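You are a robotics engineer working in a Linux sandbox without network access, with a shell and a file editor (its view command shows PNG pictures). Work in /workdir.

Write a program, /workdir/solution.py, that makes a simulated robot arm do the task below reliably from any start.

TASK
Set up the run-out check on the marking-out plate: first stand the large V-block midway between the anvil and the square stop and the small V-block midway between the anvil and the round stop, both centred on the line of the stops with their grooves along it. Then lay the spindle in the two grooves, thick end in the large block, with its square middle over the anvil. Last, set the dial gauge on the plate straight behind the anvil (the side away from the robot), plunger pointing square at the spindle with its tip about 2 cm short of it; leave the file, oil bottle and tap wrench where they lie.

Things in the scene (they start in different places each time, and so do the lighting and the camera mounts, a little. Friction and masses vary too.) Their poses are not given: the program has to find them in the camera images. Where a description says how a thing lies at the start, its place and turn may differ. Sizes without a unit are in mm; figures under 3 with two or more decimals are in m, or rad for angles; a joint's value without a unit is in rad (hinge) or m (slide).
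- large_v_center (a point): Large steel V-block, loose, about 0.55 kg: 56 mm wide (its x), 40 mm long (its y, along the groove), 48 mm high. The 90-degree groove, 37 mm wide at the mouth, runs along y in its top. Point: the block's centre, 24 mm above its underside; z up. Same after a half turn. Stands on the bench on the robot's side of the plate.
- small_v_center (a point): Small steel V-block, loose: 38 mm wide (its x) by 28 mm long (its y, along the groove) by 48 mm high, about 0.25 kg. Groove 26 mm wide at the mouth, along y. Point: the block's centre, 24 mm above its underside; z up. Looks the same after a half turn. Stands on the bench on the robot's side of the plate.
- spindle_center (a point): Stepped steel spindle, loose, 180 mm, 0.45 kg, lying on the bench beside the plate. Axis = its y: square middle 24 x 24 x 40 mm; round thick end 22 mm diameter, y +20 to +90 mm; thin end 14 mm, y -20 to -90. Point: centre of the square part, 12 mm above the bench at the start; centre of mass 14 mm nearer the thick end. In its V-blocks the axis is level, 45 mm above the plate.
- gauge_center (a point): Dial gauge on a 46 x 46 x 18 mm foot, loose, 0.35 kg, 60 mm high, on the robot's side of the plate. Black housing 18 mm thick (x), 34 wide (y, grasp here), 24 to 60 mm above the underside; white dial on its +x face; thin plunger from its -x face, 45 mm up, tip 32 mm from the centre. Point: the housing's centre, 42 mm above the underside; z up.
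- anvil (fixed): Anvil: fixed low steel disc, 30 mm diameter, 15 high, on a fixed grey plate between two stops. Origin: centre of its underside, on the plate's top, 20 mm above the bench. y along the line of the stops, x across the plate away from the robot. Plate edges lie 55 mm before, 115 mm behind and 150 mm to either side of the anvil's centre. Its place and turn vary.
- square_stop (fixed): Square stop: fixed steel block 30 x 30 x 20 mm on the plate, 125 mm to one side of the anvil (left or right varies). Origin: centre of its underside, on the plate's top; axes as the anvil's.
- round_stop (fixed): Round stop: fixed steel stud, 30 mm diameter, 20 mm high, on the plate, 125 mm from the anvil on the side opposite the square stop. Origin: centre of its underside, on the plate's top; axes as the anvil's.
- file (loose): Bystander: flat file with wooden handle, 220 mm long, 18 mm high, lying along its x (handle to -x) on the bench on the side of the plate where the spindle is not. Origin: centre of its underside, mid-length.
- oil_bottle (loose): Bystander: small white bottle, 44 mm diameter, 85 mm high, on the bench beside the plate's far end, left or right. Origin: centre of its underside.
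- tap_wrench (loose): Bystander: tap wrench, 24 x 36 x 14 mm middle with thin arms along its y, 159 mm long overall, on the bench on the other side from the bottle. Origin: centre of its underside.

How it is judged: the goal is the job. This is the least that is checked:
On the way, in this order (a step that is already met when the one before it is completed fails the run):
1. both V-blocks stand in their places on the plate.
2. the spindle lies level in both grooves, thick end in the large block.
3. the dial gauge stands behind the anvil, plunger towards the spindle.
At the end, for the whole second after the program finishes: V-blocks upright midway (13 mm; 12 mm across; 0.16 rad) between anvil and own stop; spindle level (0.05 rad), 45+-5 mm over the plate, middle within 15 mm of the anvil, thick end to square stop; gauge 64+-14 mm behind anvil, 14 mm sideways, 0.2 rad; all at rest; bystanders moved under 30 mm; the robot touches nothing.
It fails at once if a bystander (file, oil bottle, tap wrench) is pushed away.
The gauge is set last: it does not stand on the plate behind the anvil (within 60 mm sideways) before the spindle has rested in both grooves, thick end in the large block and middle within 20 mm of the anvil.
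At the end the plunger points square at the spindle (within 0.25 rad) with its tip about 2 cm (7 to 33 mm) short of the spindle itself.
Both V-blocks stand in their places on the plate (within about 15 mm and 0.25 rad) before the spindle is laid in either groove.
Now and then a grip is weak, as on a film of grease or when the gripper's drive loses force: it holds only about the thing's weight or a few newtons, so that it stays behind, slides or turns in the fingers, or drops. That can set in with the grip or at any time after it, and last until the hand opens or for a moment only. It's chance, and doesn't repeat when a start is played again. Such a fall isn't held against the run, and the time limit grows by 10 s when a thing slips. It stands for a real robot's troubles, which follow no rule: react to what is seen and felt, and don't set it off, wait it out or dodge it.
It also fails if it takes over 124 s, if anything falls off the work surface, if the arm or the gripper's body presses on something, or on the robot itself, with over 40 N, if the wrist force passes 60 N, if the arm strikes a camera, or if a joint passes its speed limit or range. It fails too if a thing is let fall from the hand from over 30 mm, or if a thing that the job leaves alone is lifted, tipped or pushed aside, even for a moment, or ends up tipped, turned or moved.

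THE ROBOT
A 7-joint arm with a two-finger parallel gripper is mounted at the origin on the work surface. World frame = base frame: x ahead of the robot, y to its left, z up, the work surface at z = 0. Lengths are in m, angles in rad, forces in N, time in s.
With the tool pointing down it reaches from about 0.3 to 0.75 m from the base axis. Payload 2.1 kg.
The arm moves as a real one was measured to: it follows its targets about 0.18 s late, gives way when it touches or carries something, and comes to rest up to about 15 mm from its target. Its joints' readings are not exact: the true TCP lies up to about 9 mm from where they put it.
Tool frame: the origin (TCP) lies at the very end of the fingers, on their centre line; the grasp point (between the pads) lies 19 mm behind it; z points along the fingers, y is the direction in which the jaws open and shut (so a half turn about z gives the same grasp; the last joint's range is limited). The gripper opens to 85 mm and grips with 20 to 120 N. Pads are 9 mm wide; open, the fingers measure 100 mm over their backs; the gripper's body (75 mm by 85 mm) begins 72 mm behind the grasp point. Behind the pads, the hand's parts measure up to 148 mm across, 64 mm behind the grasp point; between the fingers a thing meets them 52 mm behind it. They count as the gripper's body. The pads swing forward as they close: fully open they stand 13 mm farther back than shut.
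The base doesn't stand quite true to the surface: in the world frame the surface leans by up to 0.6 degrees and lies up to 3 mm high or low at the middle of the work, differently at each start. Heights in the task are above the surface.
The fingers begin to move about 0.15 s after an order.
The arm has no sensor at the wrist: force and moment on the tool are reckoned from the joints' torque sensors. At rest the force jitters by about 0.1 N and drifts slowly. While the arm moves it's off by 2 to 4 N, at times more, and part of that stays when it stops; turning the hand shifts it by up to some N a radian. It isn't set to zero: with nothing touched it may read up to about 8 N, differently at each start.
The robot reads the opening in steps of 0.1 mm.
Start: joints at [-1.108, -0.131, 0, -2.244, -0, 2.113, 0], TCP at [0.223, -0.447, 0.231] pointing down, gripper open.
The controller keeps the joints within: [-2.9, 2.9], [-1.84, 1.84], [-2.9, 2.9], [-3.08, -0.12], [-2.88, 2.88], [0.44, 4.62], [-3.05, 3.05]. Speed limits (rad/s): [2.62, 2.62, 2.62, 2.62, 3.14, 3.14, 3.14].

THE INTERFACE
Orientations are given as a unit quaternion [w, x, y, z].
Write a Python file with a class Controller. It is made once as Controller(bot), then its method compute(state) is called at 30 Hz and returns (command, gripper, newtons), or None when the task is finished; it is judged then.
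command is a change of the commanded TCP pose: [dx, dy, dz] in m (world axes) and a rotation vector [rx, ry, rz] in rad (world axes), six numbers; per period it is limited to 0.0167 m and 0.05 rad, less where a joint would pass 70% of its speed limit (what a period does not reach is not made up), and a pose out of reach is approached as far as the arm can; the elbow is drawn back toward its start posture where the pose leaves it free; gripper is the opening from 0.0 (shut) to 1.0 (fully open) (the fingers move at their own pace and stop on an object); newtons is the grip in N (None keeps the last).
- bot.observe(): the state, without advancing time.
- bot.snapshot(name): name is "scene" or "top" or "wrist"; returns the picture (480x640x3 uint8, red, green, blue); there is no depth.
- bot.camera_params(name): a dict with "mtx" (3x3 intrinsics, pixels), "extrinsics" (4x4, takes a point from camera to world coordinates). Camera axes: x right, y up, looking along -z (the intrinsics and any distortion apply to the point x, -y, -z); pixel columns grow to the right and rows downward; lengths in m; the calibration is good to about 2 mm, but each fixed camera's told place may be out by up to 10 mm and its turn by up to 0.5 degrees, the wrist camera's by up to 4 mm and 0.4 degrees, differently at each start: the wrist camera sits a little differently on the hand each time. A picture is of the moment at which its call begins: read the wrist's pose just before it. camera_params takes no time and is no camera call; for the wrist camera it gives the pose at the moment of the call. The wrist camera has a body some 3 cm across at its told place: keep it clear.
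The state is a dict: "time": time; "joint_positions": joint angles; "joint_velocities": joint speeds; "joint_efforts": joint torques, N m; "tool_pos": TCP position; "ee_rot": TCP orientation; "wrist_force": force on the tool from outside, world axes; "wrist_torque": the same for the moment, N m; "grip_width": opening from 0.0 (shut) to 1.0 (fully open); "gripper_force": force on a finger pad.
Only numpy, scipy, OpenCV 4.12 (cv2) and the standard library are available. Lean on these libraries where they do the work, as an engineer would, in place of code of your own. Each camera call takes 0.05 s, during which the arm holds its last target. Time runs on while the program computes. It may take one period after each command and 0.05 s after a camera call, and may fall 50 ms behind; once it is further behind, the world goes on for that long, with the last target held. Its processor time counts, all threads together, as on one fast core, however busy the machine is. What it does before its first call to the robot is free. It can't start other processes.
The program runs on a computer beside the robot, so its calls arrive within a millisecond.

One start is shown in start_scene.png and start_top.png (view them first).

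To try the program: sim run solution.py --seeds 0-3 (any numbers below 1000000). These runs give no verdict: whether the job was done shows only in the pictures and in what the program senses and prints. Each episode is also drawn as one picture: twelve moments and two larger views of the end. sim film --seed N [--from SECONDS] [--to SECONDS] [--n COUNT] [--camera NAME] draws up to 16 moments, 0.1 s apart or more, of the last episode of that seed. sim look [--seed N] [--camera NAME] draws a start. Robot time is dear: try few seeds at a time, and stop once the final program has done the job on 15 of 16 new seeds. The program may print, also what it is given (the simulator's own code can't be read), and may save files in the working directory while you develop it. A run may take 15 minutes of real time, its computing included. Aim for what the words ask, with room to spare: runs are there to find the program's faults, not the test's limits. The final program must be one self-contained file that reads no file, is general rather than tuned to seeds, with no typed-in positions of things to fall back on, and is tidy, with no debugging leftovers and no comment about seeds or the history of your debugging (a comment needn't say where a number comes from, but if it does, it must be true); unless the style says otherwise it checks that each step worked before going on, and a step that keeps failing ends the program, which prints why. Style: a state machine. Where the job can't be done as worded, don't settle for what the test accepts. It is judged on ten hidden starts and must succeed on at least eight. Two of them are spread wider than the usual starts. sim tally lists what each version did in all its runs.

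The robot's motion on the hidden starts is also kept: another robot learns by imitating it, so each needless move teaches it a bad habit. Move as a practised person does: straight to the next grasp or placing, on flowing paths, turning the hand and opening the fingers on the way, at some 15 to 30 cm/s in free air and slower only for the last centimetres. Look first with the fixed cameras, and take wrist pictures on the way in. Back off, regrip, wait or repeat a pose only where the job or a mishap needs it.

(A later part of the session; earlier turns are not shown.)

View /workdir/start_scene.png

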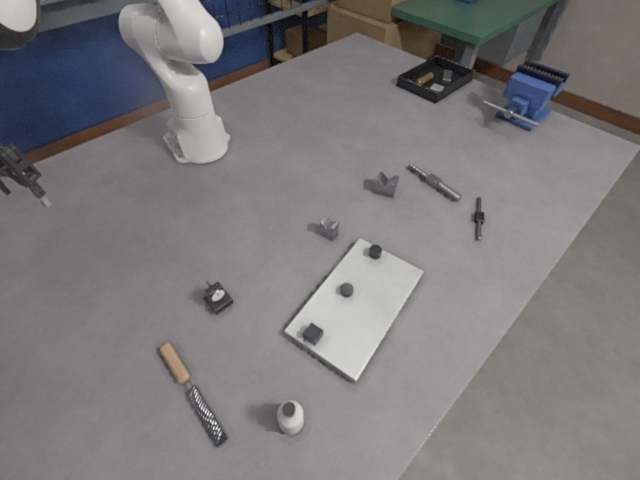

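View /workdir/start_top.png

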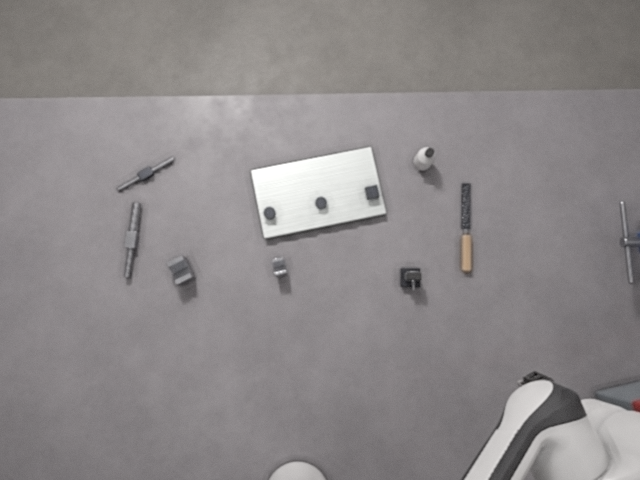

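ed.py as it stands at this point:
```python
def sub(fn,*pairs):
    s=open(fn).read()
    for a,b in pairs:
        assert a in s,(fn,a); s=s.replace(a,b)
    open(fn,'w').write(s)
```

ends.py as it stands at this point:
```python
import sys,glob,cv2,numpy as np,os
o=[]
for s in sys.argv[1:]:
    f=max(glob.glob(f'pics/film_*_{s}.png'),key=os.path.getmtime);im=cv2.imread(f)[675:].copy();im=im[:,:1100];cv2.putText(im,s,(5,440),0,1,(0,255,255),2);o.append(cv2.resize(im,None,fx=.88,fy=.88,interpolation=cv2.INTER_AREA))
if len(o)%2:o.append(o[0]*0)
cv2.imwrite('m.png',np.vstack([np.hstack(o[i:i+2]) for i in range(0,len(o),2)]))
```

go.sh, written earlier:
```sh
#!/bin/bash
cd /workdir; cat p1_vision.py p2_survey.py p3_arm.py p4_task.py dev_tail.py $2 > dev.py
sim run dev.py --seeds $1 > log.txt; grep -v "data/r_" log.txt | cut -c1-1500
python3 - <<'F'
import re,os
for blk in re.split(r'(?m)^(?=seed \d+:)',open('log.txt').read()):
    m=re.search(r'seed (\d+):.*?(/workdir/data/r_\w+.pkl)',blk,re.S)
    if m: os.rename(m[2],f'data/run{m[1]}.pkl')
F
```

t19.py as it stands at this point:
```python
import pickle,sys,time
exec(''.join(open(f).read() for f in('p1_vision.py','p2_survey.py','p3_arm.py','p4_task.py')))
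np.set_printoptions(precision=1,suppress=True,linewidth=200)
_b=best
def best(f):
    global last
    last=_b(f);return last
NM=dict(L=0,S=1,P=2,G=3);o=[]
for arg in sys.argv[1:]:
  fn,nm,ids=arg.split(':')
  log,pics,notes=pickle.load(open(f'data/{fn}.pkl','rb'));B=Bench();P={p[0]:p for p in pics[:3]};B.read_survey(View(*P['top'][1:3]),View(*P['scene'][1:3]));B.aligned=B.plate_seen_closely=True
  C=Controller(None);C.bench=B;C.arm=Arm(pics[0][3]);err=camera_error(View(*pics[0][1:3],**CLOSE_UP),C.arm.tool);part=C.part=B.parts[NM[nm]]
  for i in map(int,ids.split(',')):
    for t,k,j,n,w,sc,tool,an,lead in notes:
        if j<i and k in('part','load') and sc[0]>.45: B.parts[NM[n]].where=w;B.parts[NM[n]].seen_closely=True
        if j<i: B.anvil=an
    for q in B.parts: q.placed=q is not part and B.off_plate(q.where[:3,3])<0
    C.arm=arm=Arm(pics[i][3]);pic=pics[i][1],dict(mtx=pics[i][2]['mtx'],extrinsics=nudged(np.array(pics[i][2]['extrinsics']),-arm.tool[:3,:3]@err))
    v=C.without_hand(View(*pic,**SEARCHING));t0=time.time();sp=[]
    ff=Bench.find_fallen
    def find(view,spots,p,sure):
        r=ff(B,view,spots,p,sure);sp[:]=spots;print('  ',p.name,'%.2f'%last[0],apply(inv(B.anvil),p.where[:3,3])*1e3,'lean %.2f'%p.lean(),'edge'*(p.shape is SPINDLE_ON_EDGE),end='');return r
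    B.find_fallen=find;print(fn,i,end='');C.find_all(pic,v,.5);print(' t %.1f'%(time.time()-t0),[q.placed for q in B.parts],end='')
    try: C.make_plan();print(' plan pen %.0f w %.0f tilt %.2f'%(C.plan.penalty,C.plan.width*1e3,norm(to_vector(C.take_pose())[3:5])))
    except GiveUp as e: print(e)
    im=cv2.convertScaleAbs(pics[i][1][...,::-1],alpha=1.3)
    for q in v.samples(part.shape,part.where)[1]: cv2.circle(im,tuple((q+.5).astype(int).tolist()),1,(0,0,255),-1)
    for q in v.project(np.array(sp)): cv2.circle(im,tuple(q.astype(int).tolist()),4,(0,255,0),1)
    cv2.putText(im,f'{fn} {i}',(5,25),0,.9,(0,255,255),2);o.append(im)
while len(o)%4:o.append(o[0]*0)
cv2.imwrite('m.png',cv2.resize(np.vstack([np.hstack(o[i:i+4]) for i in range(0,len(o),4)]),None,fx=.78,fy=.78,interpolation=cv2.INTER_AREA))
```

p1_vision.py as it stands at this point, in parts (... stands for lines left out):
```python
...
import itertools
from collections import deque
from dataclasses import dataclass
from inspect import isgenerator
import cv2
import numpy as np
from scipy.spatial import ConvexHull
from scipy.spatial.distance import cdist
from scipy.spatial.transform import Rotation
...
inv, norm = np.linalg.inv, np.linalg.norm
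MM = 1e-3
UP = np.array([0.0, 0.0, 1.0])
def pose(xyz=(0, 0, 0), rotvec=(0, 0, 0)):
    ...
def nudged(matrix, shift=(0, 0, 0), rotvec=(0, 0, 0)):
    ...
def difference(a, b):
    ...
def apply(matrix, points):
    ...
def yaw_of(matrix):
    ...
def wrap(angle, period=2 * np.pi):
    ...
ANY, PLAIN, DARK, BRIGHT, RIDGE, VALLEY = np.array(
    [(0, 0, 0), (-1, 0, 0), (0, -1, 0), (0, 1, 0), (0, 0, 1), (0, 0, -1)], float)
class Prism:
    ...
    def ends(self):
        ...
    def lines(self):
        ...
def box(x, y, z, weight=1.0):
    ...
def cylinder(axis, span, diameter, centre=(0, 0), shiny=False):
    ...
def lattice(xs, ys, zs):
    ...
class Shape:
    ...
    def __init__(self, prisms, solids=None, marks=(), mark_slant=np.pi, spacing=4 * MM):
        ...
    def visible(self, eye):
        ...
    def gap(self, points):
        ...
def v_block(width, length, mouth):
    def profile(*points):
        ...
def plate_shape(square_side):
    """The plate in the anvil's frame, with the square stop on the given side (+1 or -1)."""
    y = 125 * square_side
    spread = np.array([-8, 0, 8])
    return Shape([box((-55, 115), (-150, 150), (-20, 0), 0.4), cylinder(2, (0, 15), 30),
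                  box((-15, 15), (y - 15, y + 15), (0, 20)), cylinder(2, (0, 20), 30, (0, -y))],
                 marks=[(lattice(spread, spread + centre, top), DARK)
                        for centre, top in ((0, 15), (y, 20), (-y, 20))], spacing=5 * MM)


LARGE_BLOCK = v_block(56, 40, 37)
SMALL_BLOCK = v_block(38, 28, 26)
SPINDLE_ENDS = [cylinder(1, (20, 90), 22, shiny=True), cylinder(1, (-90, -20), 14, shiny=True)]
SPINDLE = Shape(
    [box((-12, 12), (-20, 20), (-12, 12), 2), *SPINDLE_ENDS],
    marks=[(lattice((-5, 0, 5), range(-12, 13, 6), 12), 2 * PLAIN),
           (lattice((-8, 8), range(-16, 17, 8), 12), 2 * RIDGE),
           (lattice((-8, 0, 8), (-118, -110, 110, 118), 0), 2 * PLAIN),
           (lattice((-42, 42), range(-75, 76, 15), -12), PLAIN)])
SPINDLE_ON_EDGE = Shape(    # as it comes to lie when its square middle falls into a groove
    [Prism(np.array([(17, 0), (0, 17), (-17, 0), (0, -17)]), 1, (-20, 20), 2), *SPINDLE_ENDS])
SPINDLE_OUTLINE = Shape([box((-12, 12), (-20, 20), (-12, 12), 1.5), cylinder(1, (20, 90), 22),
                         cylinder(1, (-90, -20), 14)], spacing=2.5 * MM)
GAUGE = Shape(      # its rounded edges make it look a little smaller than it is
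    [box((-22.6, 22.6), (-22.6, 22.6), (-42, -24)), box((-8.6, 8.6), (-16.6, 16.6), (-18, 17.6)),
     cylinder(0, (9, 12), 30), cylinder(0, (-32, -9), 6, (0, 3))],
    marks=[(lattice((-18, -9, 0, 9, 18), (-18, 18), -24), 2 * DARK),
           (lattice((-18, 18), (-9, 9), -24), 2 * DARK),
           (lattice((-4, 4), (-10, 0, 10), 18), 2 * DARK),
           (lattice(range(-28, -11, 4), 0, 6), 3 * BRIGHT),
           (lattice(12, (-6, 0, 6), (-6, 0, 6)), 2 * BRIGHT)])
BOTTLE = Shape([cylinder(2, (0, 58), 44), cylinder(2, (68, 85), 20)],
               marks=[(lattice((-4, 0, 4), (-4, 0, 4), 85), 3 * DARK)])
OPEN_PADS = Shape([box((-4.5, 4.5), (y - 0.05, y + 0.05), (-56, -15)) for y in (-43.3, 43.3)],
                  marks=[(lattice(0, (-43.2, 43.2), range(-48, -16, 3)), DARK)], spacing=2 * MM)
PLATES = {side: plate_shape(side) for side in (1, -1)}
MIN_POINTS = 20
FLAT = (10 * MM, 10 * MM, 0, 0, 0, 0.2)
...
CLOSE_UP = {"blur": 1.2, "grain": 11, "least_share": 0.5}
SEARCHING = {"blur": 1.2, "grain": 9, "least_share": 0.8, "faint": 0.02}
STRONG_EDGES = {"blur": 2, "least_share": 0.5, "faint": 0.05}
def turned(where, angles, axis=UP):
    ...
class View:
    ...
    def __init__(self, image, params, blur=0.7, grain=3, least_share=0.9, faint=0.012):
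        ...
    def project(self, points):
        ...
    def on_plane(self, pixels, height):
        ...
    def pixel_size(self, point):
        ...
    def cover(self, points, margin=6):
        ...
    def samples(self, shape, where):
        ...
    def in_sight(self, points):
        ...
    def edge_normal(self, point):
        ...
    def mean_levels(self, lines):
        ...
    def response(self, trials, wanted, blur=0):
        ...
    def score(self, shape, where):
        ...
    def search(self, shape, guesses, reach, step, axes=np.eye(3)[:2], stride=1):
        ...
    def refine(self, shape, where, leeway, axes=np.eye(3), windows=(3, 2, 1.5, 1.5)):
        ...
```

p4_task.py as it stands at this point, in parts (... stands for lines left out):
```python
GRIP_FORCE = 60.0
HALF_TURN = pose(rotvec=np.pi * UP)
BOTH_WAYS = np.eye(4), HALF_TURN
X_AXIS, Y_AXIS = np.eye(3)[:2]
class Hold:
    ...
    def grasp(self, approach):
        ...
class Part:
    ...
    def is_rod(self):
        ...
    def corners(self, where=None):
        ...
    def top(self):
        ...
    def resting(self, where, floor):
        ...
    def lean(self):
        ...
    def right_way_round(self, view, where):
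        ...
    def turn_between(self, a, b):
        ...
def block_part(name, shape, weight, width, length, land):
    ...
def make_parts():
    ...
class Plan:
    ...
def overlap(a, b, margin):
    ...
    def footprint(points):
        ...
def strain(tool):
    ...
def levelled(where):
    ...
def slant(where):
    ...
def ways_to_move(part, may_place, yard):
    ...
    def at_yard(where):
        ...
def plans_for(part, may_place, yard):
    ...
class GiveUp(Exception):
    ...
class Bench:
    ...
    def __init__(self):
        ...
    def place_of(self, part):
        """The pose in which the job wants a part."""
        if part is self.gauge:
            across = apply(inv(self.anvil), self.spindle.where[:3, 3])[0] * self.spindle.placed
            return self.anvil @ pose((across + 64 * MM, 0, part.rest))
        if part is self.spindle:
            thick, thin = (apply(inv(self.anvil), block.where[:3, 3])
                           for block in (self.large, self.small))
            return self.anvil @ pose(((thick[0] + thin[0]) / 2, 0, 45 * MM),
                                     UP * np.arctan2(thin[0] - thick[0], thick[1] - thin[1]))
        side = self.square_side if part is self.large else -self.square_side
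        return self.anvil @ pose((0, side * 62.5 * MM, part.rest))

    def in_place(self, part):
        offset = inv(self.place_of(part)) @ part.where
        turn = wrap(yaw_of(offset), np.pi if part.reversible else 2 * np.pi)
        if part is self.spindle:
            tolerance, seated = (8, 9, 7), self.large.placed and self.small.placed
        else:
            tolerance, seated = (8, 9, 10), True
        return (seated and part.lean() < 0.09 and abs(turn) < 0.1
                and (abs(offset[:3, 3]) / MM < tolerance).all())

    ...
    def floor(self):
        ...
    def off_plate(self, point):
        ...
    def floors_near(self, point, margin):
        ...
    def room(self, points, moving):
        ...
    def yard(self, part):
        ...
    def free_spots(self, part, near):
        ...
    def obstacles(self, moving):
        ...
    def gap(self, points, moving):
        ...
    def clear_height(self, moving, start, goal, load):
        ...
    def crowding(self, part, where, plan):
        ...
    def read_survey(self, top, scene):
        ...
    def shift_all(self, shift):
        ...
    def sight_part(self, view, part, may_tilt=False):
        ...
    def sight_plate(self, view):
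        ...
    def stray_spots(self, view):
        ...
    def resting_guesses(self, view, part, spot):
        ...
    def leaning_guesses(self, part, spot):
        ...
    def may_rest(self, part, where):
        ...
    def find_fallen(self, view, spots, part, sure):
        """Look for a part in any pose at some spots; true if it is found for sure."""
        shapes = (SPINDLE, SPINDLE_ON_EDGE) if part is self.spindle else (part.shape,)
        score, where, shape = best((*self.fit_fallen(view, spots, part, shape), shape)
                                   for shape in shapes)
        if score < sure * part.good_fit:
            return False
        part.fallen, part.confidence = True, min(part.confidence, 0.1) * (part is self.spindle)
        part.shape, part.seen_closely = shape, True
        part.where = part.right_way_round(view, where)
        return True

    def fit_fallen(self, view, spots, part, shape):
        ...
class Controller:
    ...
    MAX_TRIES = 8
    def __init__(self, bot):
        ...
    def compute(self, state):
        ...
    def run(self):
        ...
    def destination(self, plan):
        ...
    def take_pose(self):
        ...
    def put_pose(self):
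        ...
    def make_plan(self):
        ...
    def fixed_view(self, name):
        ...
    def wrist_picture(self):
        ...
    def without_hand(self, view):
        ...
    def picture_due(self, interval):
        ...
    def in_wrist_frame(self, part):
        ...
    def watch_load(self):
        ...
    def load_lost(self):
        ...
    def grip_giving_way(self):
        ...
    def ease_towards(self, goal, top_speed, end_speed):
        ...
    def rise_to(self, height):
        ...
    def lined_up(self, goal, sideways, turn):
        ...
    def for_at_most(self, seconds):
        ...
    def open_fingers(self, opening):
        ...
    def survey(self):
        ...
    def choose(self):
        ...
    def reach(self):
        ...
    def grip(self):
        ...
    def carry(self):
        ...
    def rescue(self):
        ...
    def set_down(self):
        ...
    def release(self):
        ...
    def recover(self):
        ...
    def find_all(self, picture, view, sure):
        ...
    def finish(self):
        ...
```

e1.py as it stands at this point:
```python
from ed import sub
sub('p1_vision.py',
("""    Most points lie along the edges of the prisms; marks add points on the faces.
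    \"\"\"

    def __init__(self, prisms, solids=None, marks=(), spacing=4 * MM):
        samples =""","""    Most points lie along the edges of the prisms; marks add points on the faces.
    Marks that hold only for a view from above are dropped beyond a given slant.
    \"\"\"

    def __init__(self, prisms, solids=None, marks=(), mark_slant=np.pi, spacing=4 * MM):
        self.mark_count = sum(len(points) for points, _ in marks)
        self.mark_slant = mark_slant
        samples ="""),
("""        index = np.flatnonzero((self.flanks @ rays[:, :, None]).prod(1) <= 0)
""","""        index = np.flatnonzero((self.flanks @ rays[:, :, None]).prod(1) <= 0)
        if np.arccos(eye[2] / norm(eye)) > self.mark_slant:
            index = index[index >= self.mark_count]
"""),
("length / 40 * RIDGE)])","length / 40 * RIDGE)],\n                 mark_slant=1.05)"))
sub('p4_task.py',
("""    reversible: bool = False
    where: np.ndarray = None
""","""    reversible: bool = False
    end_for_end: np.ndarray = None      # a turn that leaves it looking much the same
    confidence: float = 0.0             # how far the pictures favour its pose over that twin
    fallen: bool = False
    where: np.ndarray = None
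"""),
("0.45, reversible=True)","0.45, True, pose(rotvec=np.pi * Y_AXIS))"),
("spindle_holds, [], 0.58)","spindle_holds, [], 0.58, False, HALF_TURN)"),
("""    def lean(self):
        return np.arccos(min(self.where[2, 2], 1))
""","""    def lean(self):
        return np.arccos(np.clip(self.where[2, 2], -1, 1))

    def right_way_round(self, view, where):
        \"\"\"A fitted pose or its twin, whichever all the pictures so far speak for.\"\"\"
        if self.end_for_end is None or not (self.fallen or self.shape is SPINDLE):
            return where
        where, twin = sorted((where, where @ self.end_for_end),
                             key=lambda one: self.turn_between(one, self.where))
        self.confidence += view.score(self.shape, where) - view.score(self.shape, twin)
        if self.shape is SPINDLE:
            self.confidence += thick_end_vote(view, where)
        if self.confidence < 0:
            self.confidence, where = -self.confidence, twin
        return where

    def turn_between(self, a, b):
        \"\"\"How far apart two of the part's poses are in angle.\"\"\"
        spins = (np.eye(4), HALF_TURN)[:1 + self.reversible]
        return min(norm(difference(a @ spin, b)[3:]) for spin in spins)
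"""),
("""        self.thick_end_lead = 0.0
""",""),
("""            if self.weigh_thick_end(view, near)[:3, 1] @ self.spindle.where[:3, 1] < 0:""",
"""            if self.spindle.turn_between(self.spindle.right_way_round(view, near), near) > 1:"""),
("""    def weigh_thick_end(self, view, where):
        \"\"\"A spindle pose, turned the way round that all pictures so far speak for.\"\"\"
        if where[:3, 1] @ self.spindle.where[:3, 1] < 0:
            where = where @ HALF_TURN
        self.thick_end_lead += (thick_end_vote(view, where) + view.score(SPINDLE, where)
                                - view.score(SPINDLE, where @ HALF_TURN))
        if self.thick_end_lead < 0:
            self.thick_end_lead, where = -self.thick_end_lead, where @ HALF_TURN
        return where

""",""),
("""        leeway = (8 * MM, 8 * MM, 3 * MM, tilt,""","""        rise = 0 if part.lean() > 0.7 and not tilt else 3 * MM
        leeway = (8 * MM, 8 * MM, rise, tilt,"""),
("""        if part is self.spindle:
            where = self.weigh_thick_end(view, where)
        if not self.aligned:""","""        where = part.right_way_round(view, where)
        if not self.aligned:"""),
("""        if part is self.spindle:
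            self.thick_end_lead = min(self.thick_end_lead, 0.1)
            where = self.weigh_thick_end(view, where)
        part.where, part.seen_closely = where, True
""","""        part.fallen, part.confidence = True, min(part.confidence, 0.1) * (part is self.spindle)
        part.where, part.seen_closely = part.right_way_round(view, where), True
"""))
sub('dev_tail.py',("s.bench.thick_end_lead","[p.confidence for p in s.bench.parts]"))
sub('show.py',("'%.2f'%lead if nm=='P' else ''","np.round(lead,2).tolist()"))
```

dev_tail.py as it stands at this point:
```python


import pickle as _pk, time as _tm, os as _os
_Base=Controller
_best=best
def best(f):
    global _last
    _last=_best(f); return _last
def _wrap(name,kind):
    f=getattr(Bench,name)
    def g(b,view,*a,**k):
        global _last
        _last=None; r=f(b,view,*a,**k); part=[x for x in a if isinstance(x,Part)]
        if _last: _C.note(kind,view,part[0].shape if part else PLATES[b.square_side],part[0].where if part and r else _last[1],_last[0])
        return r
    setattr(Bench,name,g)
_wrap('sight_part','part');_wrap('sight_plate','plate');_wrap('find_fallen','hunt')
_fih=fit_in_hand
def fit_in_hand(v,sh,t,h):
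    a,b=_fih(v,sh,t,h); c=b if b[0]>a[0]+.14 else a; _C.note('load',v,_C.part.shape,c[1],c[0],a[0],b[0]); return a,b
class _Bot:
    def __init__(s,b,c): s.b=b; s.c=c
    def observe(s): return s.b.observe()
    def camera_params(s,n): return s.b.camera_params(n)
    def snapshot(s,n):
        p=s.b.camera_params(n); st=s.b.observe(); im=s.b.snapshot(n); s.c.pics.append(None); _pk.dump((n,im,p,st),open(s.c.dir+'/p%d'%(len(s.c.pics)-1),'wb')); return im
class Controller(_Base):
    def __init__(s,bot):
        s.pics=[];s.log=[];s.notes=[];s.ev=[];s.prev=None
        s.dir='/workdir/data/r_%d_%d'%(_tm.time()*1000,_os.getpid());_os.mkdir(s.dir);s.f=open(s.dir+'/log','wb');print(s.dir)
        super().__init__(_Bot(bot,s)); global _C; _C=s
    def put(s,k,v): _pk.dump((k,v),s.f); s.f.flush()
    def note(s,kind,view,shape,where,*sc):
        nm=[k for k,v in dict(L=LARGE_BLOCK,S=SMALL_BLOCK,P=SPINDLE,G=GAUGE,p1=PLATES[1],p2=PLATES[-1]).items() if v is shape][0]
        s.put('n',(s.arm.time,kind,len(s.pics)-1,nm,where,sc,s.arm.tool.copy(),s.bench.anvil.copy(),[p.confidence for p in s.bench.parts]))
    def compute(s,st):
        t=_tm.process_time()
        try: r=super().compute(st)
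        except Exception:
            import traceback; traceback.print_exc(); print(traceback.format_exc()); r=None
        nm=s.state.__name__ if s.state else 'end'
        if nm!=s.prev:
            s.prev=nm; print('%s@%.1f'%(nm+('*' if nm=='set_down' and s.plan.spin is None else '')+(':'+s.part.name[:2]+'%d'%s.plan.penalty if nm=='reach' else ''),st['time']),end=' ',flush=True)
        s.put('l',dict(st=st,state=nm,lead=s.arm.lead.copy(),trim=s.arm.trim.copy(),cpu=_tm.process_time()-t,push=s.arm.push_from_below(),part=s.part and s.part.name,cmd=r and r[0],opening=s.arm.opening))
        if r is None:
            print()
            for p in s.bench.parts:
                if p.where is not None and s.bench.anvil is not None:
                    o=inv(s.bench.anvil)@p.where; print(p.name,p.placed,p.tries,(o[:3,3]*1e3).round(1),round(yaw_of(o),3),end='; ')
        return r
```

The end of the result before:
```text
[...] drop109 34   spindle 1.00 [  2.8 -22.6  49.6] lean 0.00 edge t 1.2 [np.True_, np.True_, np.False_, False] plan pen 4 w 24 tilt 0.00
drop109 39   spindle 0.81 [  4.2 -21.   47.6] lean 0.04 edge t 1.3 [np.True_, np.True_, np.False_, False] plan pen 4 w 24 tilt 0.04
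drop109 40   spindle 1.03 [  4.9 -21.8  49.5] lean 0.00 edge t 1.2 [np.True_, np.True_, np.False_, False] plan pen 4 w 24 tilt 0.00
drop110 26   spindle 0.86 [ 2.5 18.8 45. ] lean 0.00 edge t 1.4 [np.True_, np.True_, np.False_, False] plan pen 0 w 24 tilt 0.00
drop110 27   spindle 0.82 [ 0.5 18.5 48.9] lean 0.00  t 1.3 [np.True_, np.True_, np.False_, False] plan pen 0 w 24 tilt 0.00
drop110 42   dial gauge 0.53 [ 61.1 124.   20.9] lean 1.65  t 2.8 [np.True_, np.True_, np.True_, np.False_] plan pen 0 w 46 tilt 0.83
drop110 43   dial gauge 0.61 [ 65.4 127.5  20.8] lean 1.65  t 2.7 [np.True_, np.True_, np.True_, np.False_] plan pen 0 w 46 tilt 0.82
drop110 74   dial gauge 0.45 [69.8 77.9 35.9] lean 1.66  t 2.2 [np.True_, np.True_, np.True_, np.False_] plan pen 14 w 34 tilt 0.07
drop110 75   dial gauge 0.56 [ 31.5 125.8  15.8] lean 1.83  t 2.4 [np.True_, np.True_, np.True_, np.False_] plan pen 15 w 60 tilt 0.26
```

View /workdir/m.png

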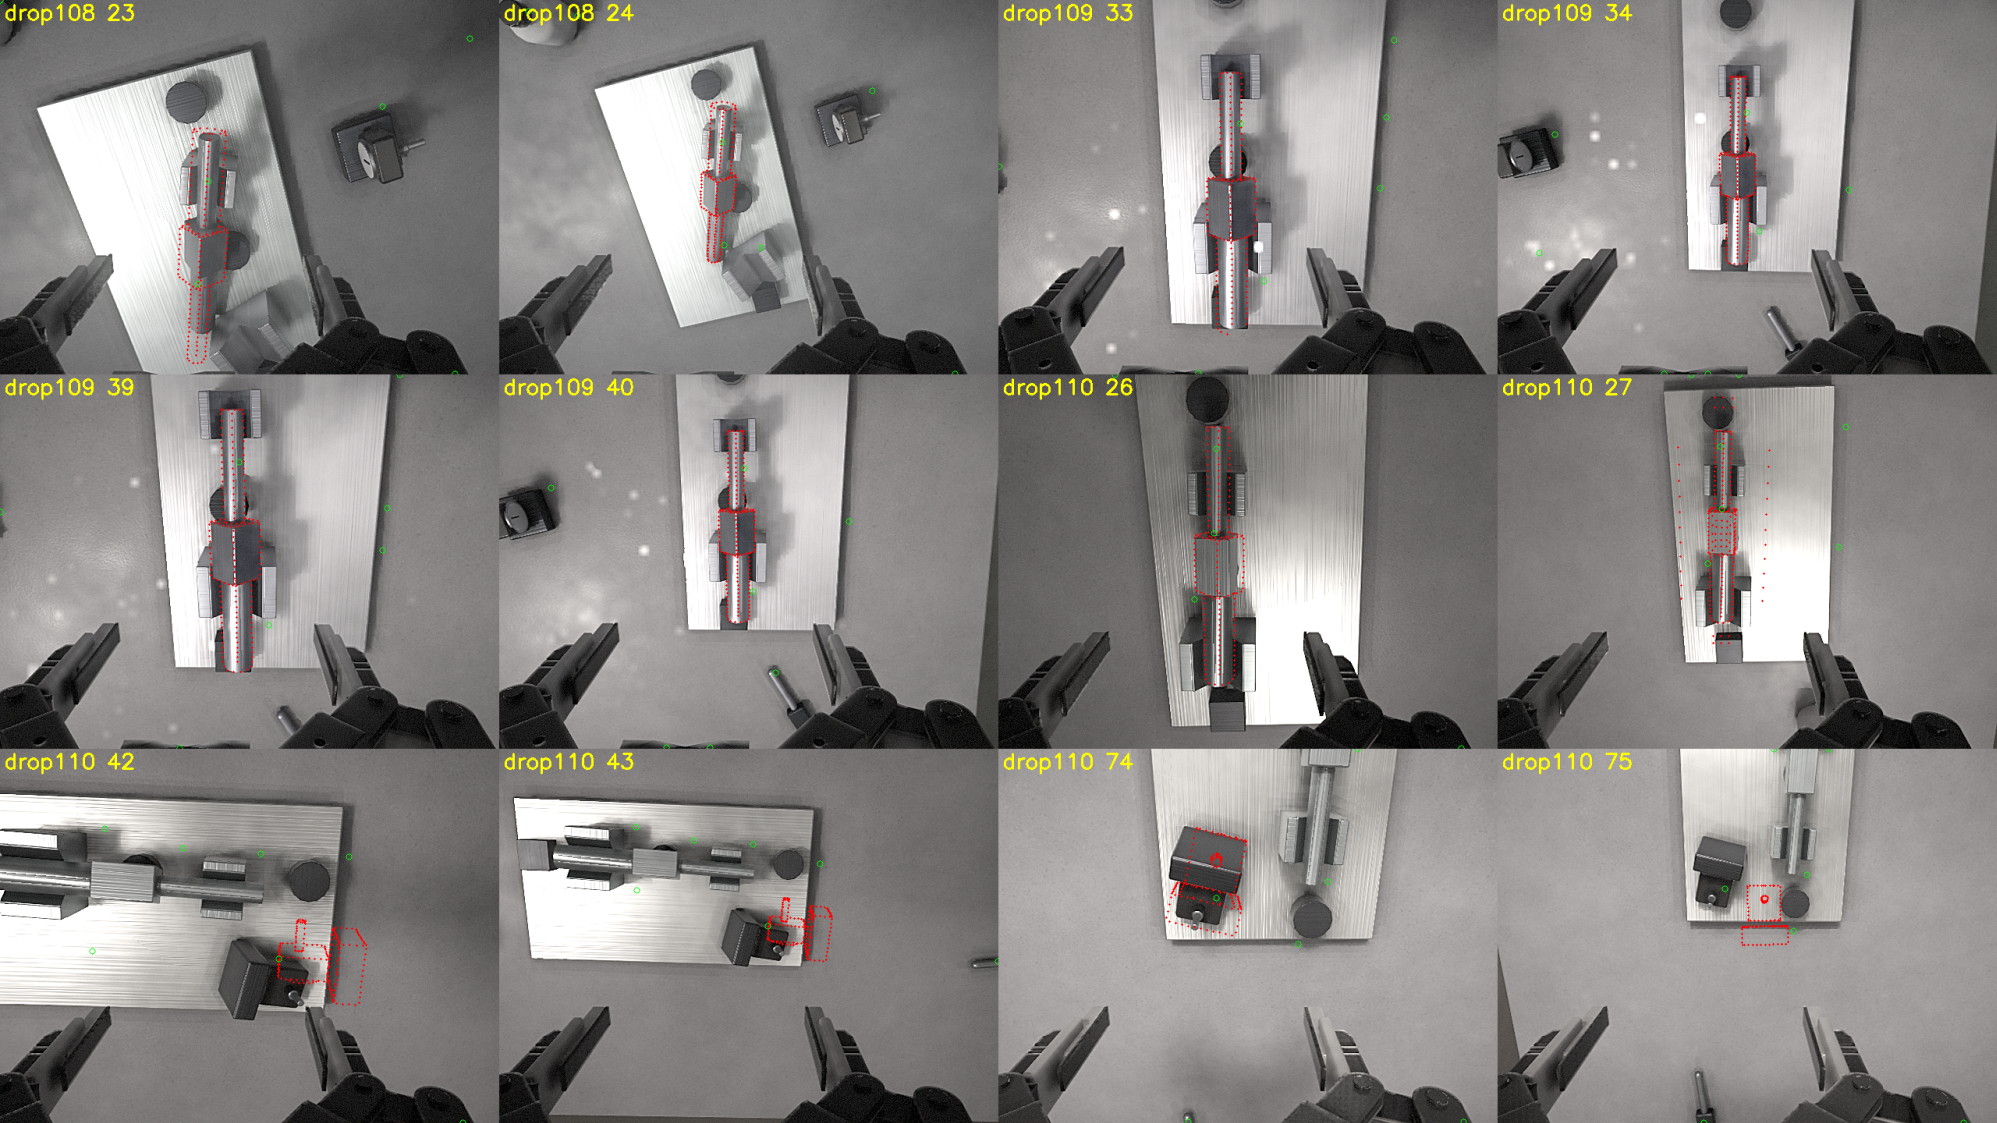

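```bash
cd /workdir; export OMP_NUM_THREADS=1; cat > e12.py <<'EOF'
from ed import sub
s=open('p1_vision.py').read();a=s.index('GAUGE = Shape(');b=s.index('BOTTLE =')
sub('p1_vision.py',(s[a:b],'''GAUGE_BODY = [              # its rounded edges make it look a little smaller than it is
    box((-22.6, 22.6), (-22.6, 22.6), (-42, -24)), box((-8.6, 8.6), (-16.6, 16.6), (-18, 17.6)),
    cylinder(0, (9, 12), 30), cylinder(0, (-32, -9), 6, (0, 3))]
GAUGE_MARKS = [(lattice((-18, -9, 0, 9, 18), (-18, 18), -24), 2 * DARK),
               (lattice((-18, 18), (-9, 9), -24), 2 * DARK),
               (lattice((-4, 4), (-10, 0, 10), 18), 2 * DARK),
               (lattice(range(-28, -11, 4), 0, 6), 3 * BRIGHT),
               (lattice(12, (-6, 0, 6), (-6, 0, 6)), 2 * BRIGHT)]
GAUGE = Shape(GAUGE_BODY, marks=GAUGE_MARKS)
GAUGE_ALL_ROUND = Shape(GAUGE_BODY, marks=GAUGE_MARKS + [(points, 1.5 * DARK) for points in (
    lattice((-23, 23), range(-16, 17, 8), (-37, -29)),
    lattice(range(-16, 17, 8), (-23, 23), (-37, -29)),
    lattice((-14, 0, 14), (-14, 0, 14), -42), lattice(-9, (-11, 11), (-12, -4, 4, 12)),
    lattice((-4, 4), (-17, 17), (-12, -4, 4, 12)))])
'''))
sub('p4_task.py',("""        shapes = (SPINDLE, SPINDLE_ON_EDGE) if part is self.spindle else (part.shape,)
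""","""        shapes = {self.spindle: (SPINDLE, SPINDLE_ON_EDGE), self.gauge: (GAUGE_ALL_ROUND,)}
"""),("for shape in shapes)","for shape in shapes.get(part, (part.shape,)))"))
EOF
python3 e12.py; python3 t19.py drop110:G:42,43,74,75,103,104 drop6:G:68 
```

View /workdir/m.png

```text
drop110 42   dial gauge 0.93 [ 81.4 109.5  16. ] lean 1.83  t 3.1 [np.True_, np.True_, np.True_, np.False_] plan pen 0 w 34 tilt 0.92
drop110 43   dial gauge 1.03 [ 80.8 110.7  15.7] lean 1.83  t 3.6 [np.True_, np.True_, np.True_, np.False_] plan pen 0 w 34 tilt 0.92
drop110 74   dial gauge 1.02 [ 82.7 111.   16.3] lean 1.83  t 2.7 [np.True_, np.True_, np.True_, np.False_] plan pen 0 w 34 tilt 0.91
drop110 75   dial gauge 1.21 [ 82.7 111.1  16. ] lean 1.83  t 2.8 [np.True_, np.True_, np.True_, np.False_] plan pen 0 w 34 tilt 0.92
drop110 103   dial gauge 1.06 [ 82.6 111.1  16.3] lean 1.83  t 1.0 [np.True_, np.True_, np.True_, np.False_] plan pen 0 w 34 tilt 0.91
drop110 104   dial gauge 1.22 [ 82.4 109.5  15.9] lean 1.83  t 2.6 [np.True_, np.True_, np.True_, np.False_] plan pen 0 w 34 tilt 0.92
drop6 68   dial gauge 1.17 [56.   3.4 42.2] lean 0.00  t 3.3 [np.True_, np.True_, np.True_, np.False_] plan pen 0 w 34 tilt 0.00
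```

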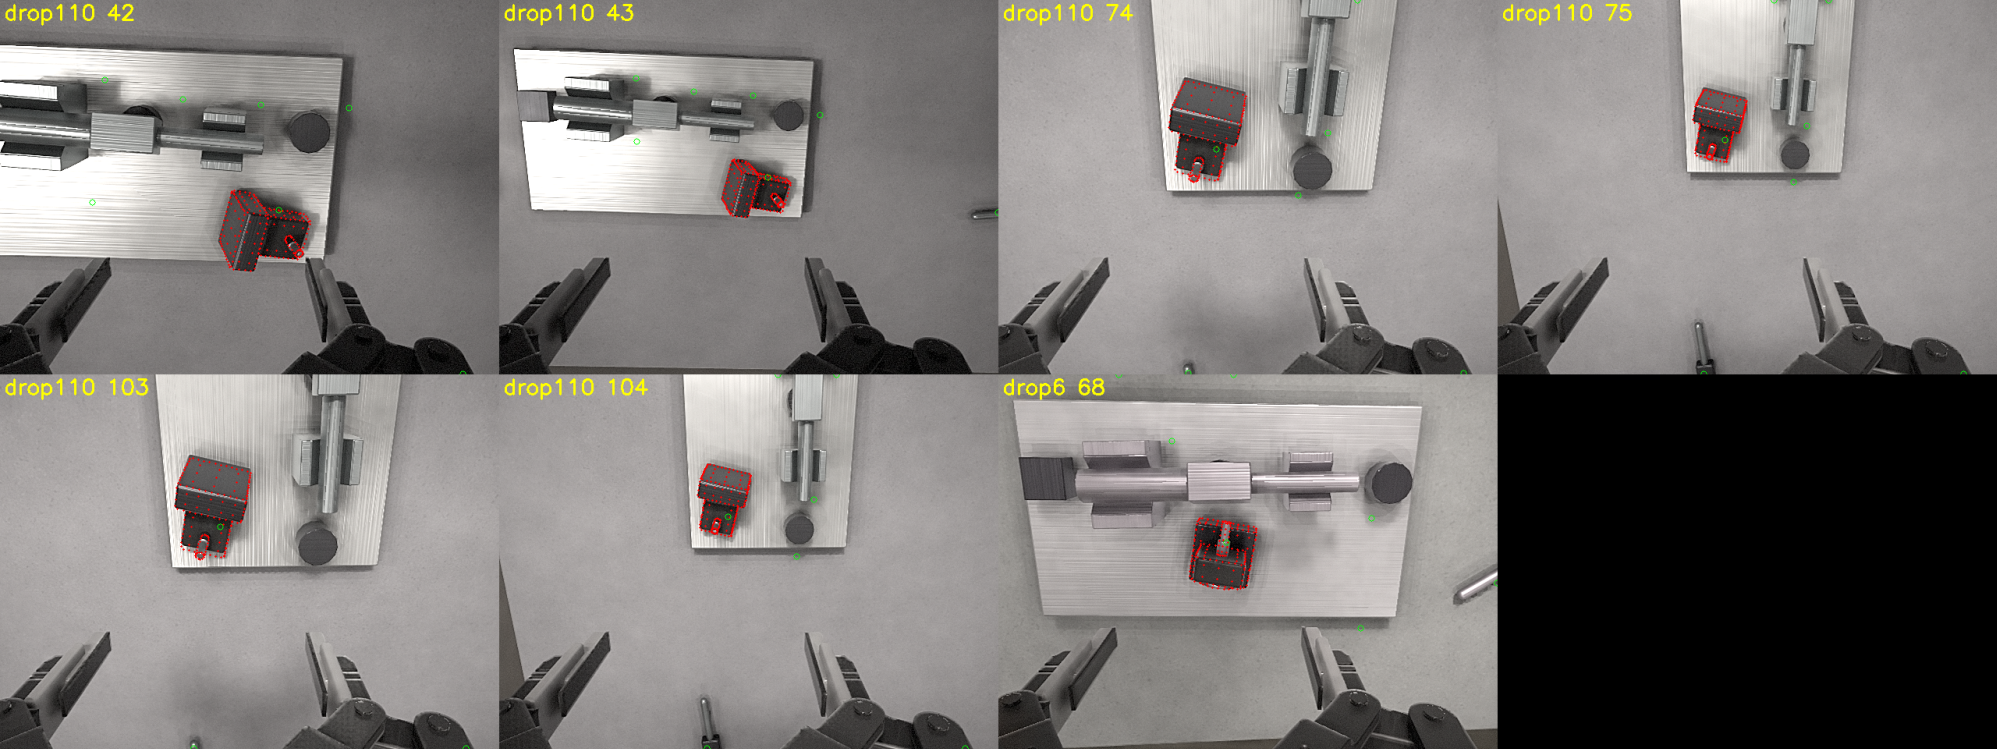

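```bash
cd /workdir; cat > e13.py <<'EOF'
from ed import sub
sub('p4_task.py',("""        if part is self.spindle:
            tolerance, seated = (8, 9, 7), self.large.placed and self.small.placed
        else:
            tolerance, seated = (8, 9, 10), True
        return (seated and part.lean() < 0.09 and abs(turn) < 0.1
                and (abs(offset[:3, 3]) / MM < tolerance).all())
""","""        if part is self.spindle and not (self.large.placed and self.small.placed):
            return False
        errors = np.r_[offset[:3, 3] / MM, turn, part.lean()]
        limits = np.array([8, 9, 7 if part is self.spindle else 10, 0.1, 0.09])
        # A part already checked from close by is not moved again over a rougher look.
        return bool((abs(errors) < limits * (1.25 if part.placed else 1)).all())
"""))
sub('dev_tail.py',("if v is shape][0]","if v is {SPINDLE_ON_EDGE:SPINDLE,GAUGE_ALL_ROUND:GAUGE}.get(shape,shape)][0]"))
EOF
python3 e13.py; awk 'length>100{print FILENAME":"FNR": "$0}' p[1-4]*.py; ./go.sh 108-110 drop.py; python3 ends.py 108 109 110; sim tally | tail -2
```

View /workdir/m.png

```text
seed 108: ran (77.73 s, 9.65 s of it while the program computed)
  peaks (forces smoothed over 0.04 s; joint_speed as a share of its limit): {'wrist_N': 14.6, 'joint_speed': 0.64}
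    survey@0.0 reach:la0@2.0 grip@5.5 carry@6.0 set_down@7.2 release@8.3 reach:sm0@8.8 grip@10.5 carry@10.9 set_down@12.2 release@13.4 reach:sp0@13.9 grip@16.3 carry@16.7 [DROP spindle 0.48] recover@18.8 reach:sp2@21.3 grip@23.1 carry@23.5 set_down@24.8 release@26.1 reach:di0@26.5 recover@28.7 reach:di0@31.0 grip@32.6 carry@33.1 [DROP dial gauge 0.50] recover@34.9 reach:di15@39.1 grip@41.0 carry@41.5 release@41.7 reach:di15@42.0 grip@42.6 carry@43.1 set_down*@43.6 release@45.2 reach:di15@45.6 grip@46.0 carry@46.5 set_down*@49.0 release@50.7 reach:di0@51.0 recover@53.9 reach:di0@57.3 grip@60.1 carry@60.5 set_down*@63.8 release@65.4 recover@65.8 reach:di0@69.3 grip@70.9 carry@71.3 set_down@73.7 release@75.2 finish@75.8 The run-out check is set up.
    end@76.4 
    large V-block True 1 [ 3.6 64.  26.3] -3.119; small V-block True 1 [  7.6 -62.9  21.9] -3.113; spindle True 2 [ 6.5  1.6 44.4] 0.016; dial gauge True 8 [71.6  1.  38. ] 0.035; 
seed 109: ran (77.45 s, 11.57 s of it while the program computed)
  peaks (forces smoothed over 0.04 s; joint_speed as a share of its limit): {'wrist_N': 12.34, 'joint_speed': 0.54}
    survey@0.0 reach:la0@1.9 grip@5.5 carry@5.9 set_down@7.5 release@8.7 reach:sm0@9.2 grip@11.3 carry@11.8 set_down@13.8 release@15.2 reach:sp0@15.7 grip@18.4 carry@18.9 [DROP spindle 0.76] set_down@20.9 recover@21.2 reach:sp4@23.7 grip@25.0 carry@25.4 set_down@25.8 release@27.2 reach:di0@27.6 grip@30.4 carry@30.9 set_down@32.9 [DROP dial gauge 0.85] recover@33.4 reach:di14@37.6 grip@39.5 recover@39.8 reach:di14@43.3 grip@44.9 recover@46.1 reach:di14@49.6 grip@51.4 carry@51.9 set_down*@54.2 release@56.1 reach:di0@56.4 grip@59.1 carry@59.6 set_down*@62.2 release@63.9 recover@64.3 reach:di0@67.8 grip@70.4 carry@70.9 set_down@73.6 release@75.0 finish@75.5 The run-out check is set up.
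    end@76.2 
    large V-block True 1 [  6.5 -59.1  22.9] 0.018; small V-block True 1 [ 5.2 62.7 17.1] 0.026; spindle True 2 [ 5.6 -0.3 44.3] -3.119; dial gauge True 6 [70.8  1.6 40.6] 0.018; 
seed 110: ran (81.94 s, 15.53 s of it while the program computed)
  peaks (forces smoothed over 0.04 s; joint_speed as a share of its limit): {'wrist_N': 15.43, 'joint_speed': 0.58}
    survey@0.0 reach:la0@1.9 grip@4.9 carry@5.3 set_down@6.7 release@8.1 reach:sm0@8.6 grip@10.8 carry@11.2 set_down*@11.9 release@13.0 grip@13.4 carry@13.8 set_down@15.2 release@16.4 reach:sp0@16.9 grip@19.9 carry@20.3 [DROP spindle 0.85] set_down@22.6 recover@22.9 reach:sp0@25.4 grip@26.7 carry@27.1 set_down@27.5 release@28.5 reach:di0@28.9 grip@31.8 carry@32.2 release@32.4 grip@32.7 carry@33.1 [DROP dial gauge 0.47] recover@35.2 reach:di14@40.3 grip@42.0 recover@42.5 reach:di15@46.8 grip@48.3 recover@48.7 reach:di15@53.2 grip@54.7 recover@55.1 reach:di0@59.4 grip@62.1 carry@62.6 set_down*@65.7 release@67.0 reach:di0@67.4 grip@71.7 carry@72.1 set_down*@73.3 release@75.0 grip@75.4 carry@75.8 set_down@78.1 release@79.5 finish@80.0 The run-out check is set up.
    end@80.6 
    large V-block True 1 [ -3.  -63.4  23.5] -0.057; small V-block True 2 [ 4.1 62.3 17.8] 3.059; spindle True 2 [-2.5 -2.2 44.1] 3.042; dial gauge True 8 [62.6  2.1 42.6] 0.002; 
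seed 108 drawn, picture: /workdir/pics/film_63_108.png
seed 109 drawn, picture: /workdir/pics/film_63_109.png
seed 110 drawn, picture: /workdir/pics/film_63_110.png
3 run
version 12, dev.py: 3 runs, on seeds 108-110; peak wrist force 15 N, highest fall 50 mm, largest shift of a thing to be left alone 0 mm
The program as it stands hasn't run.
```

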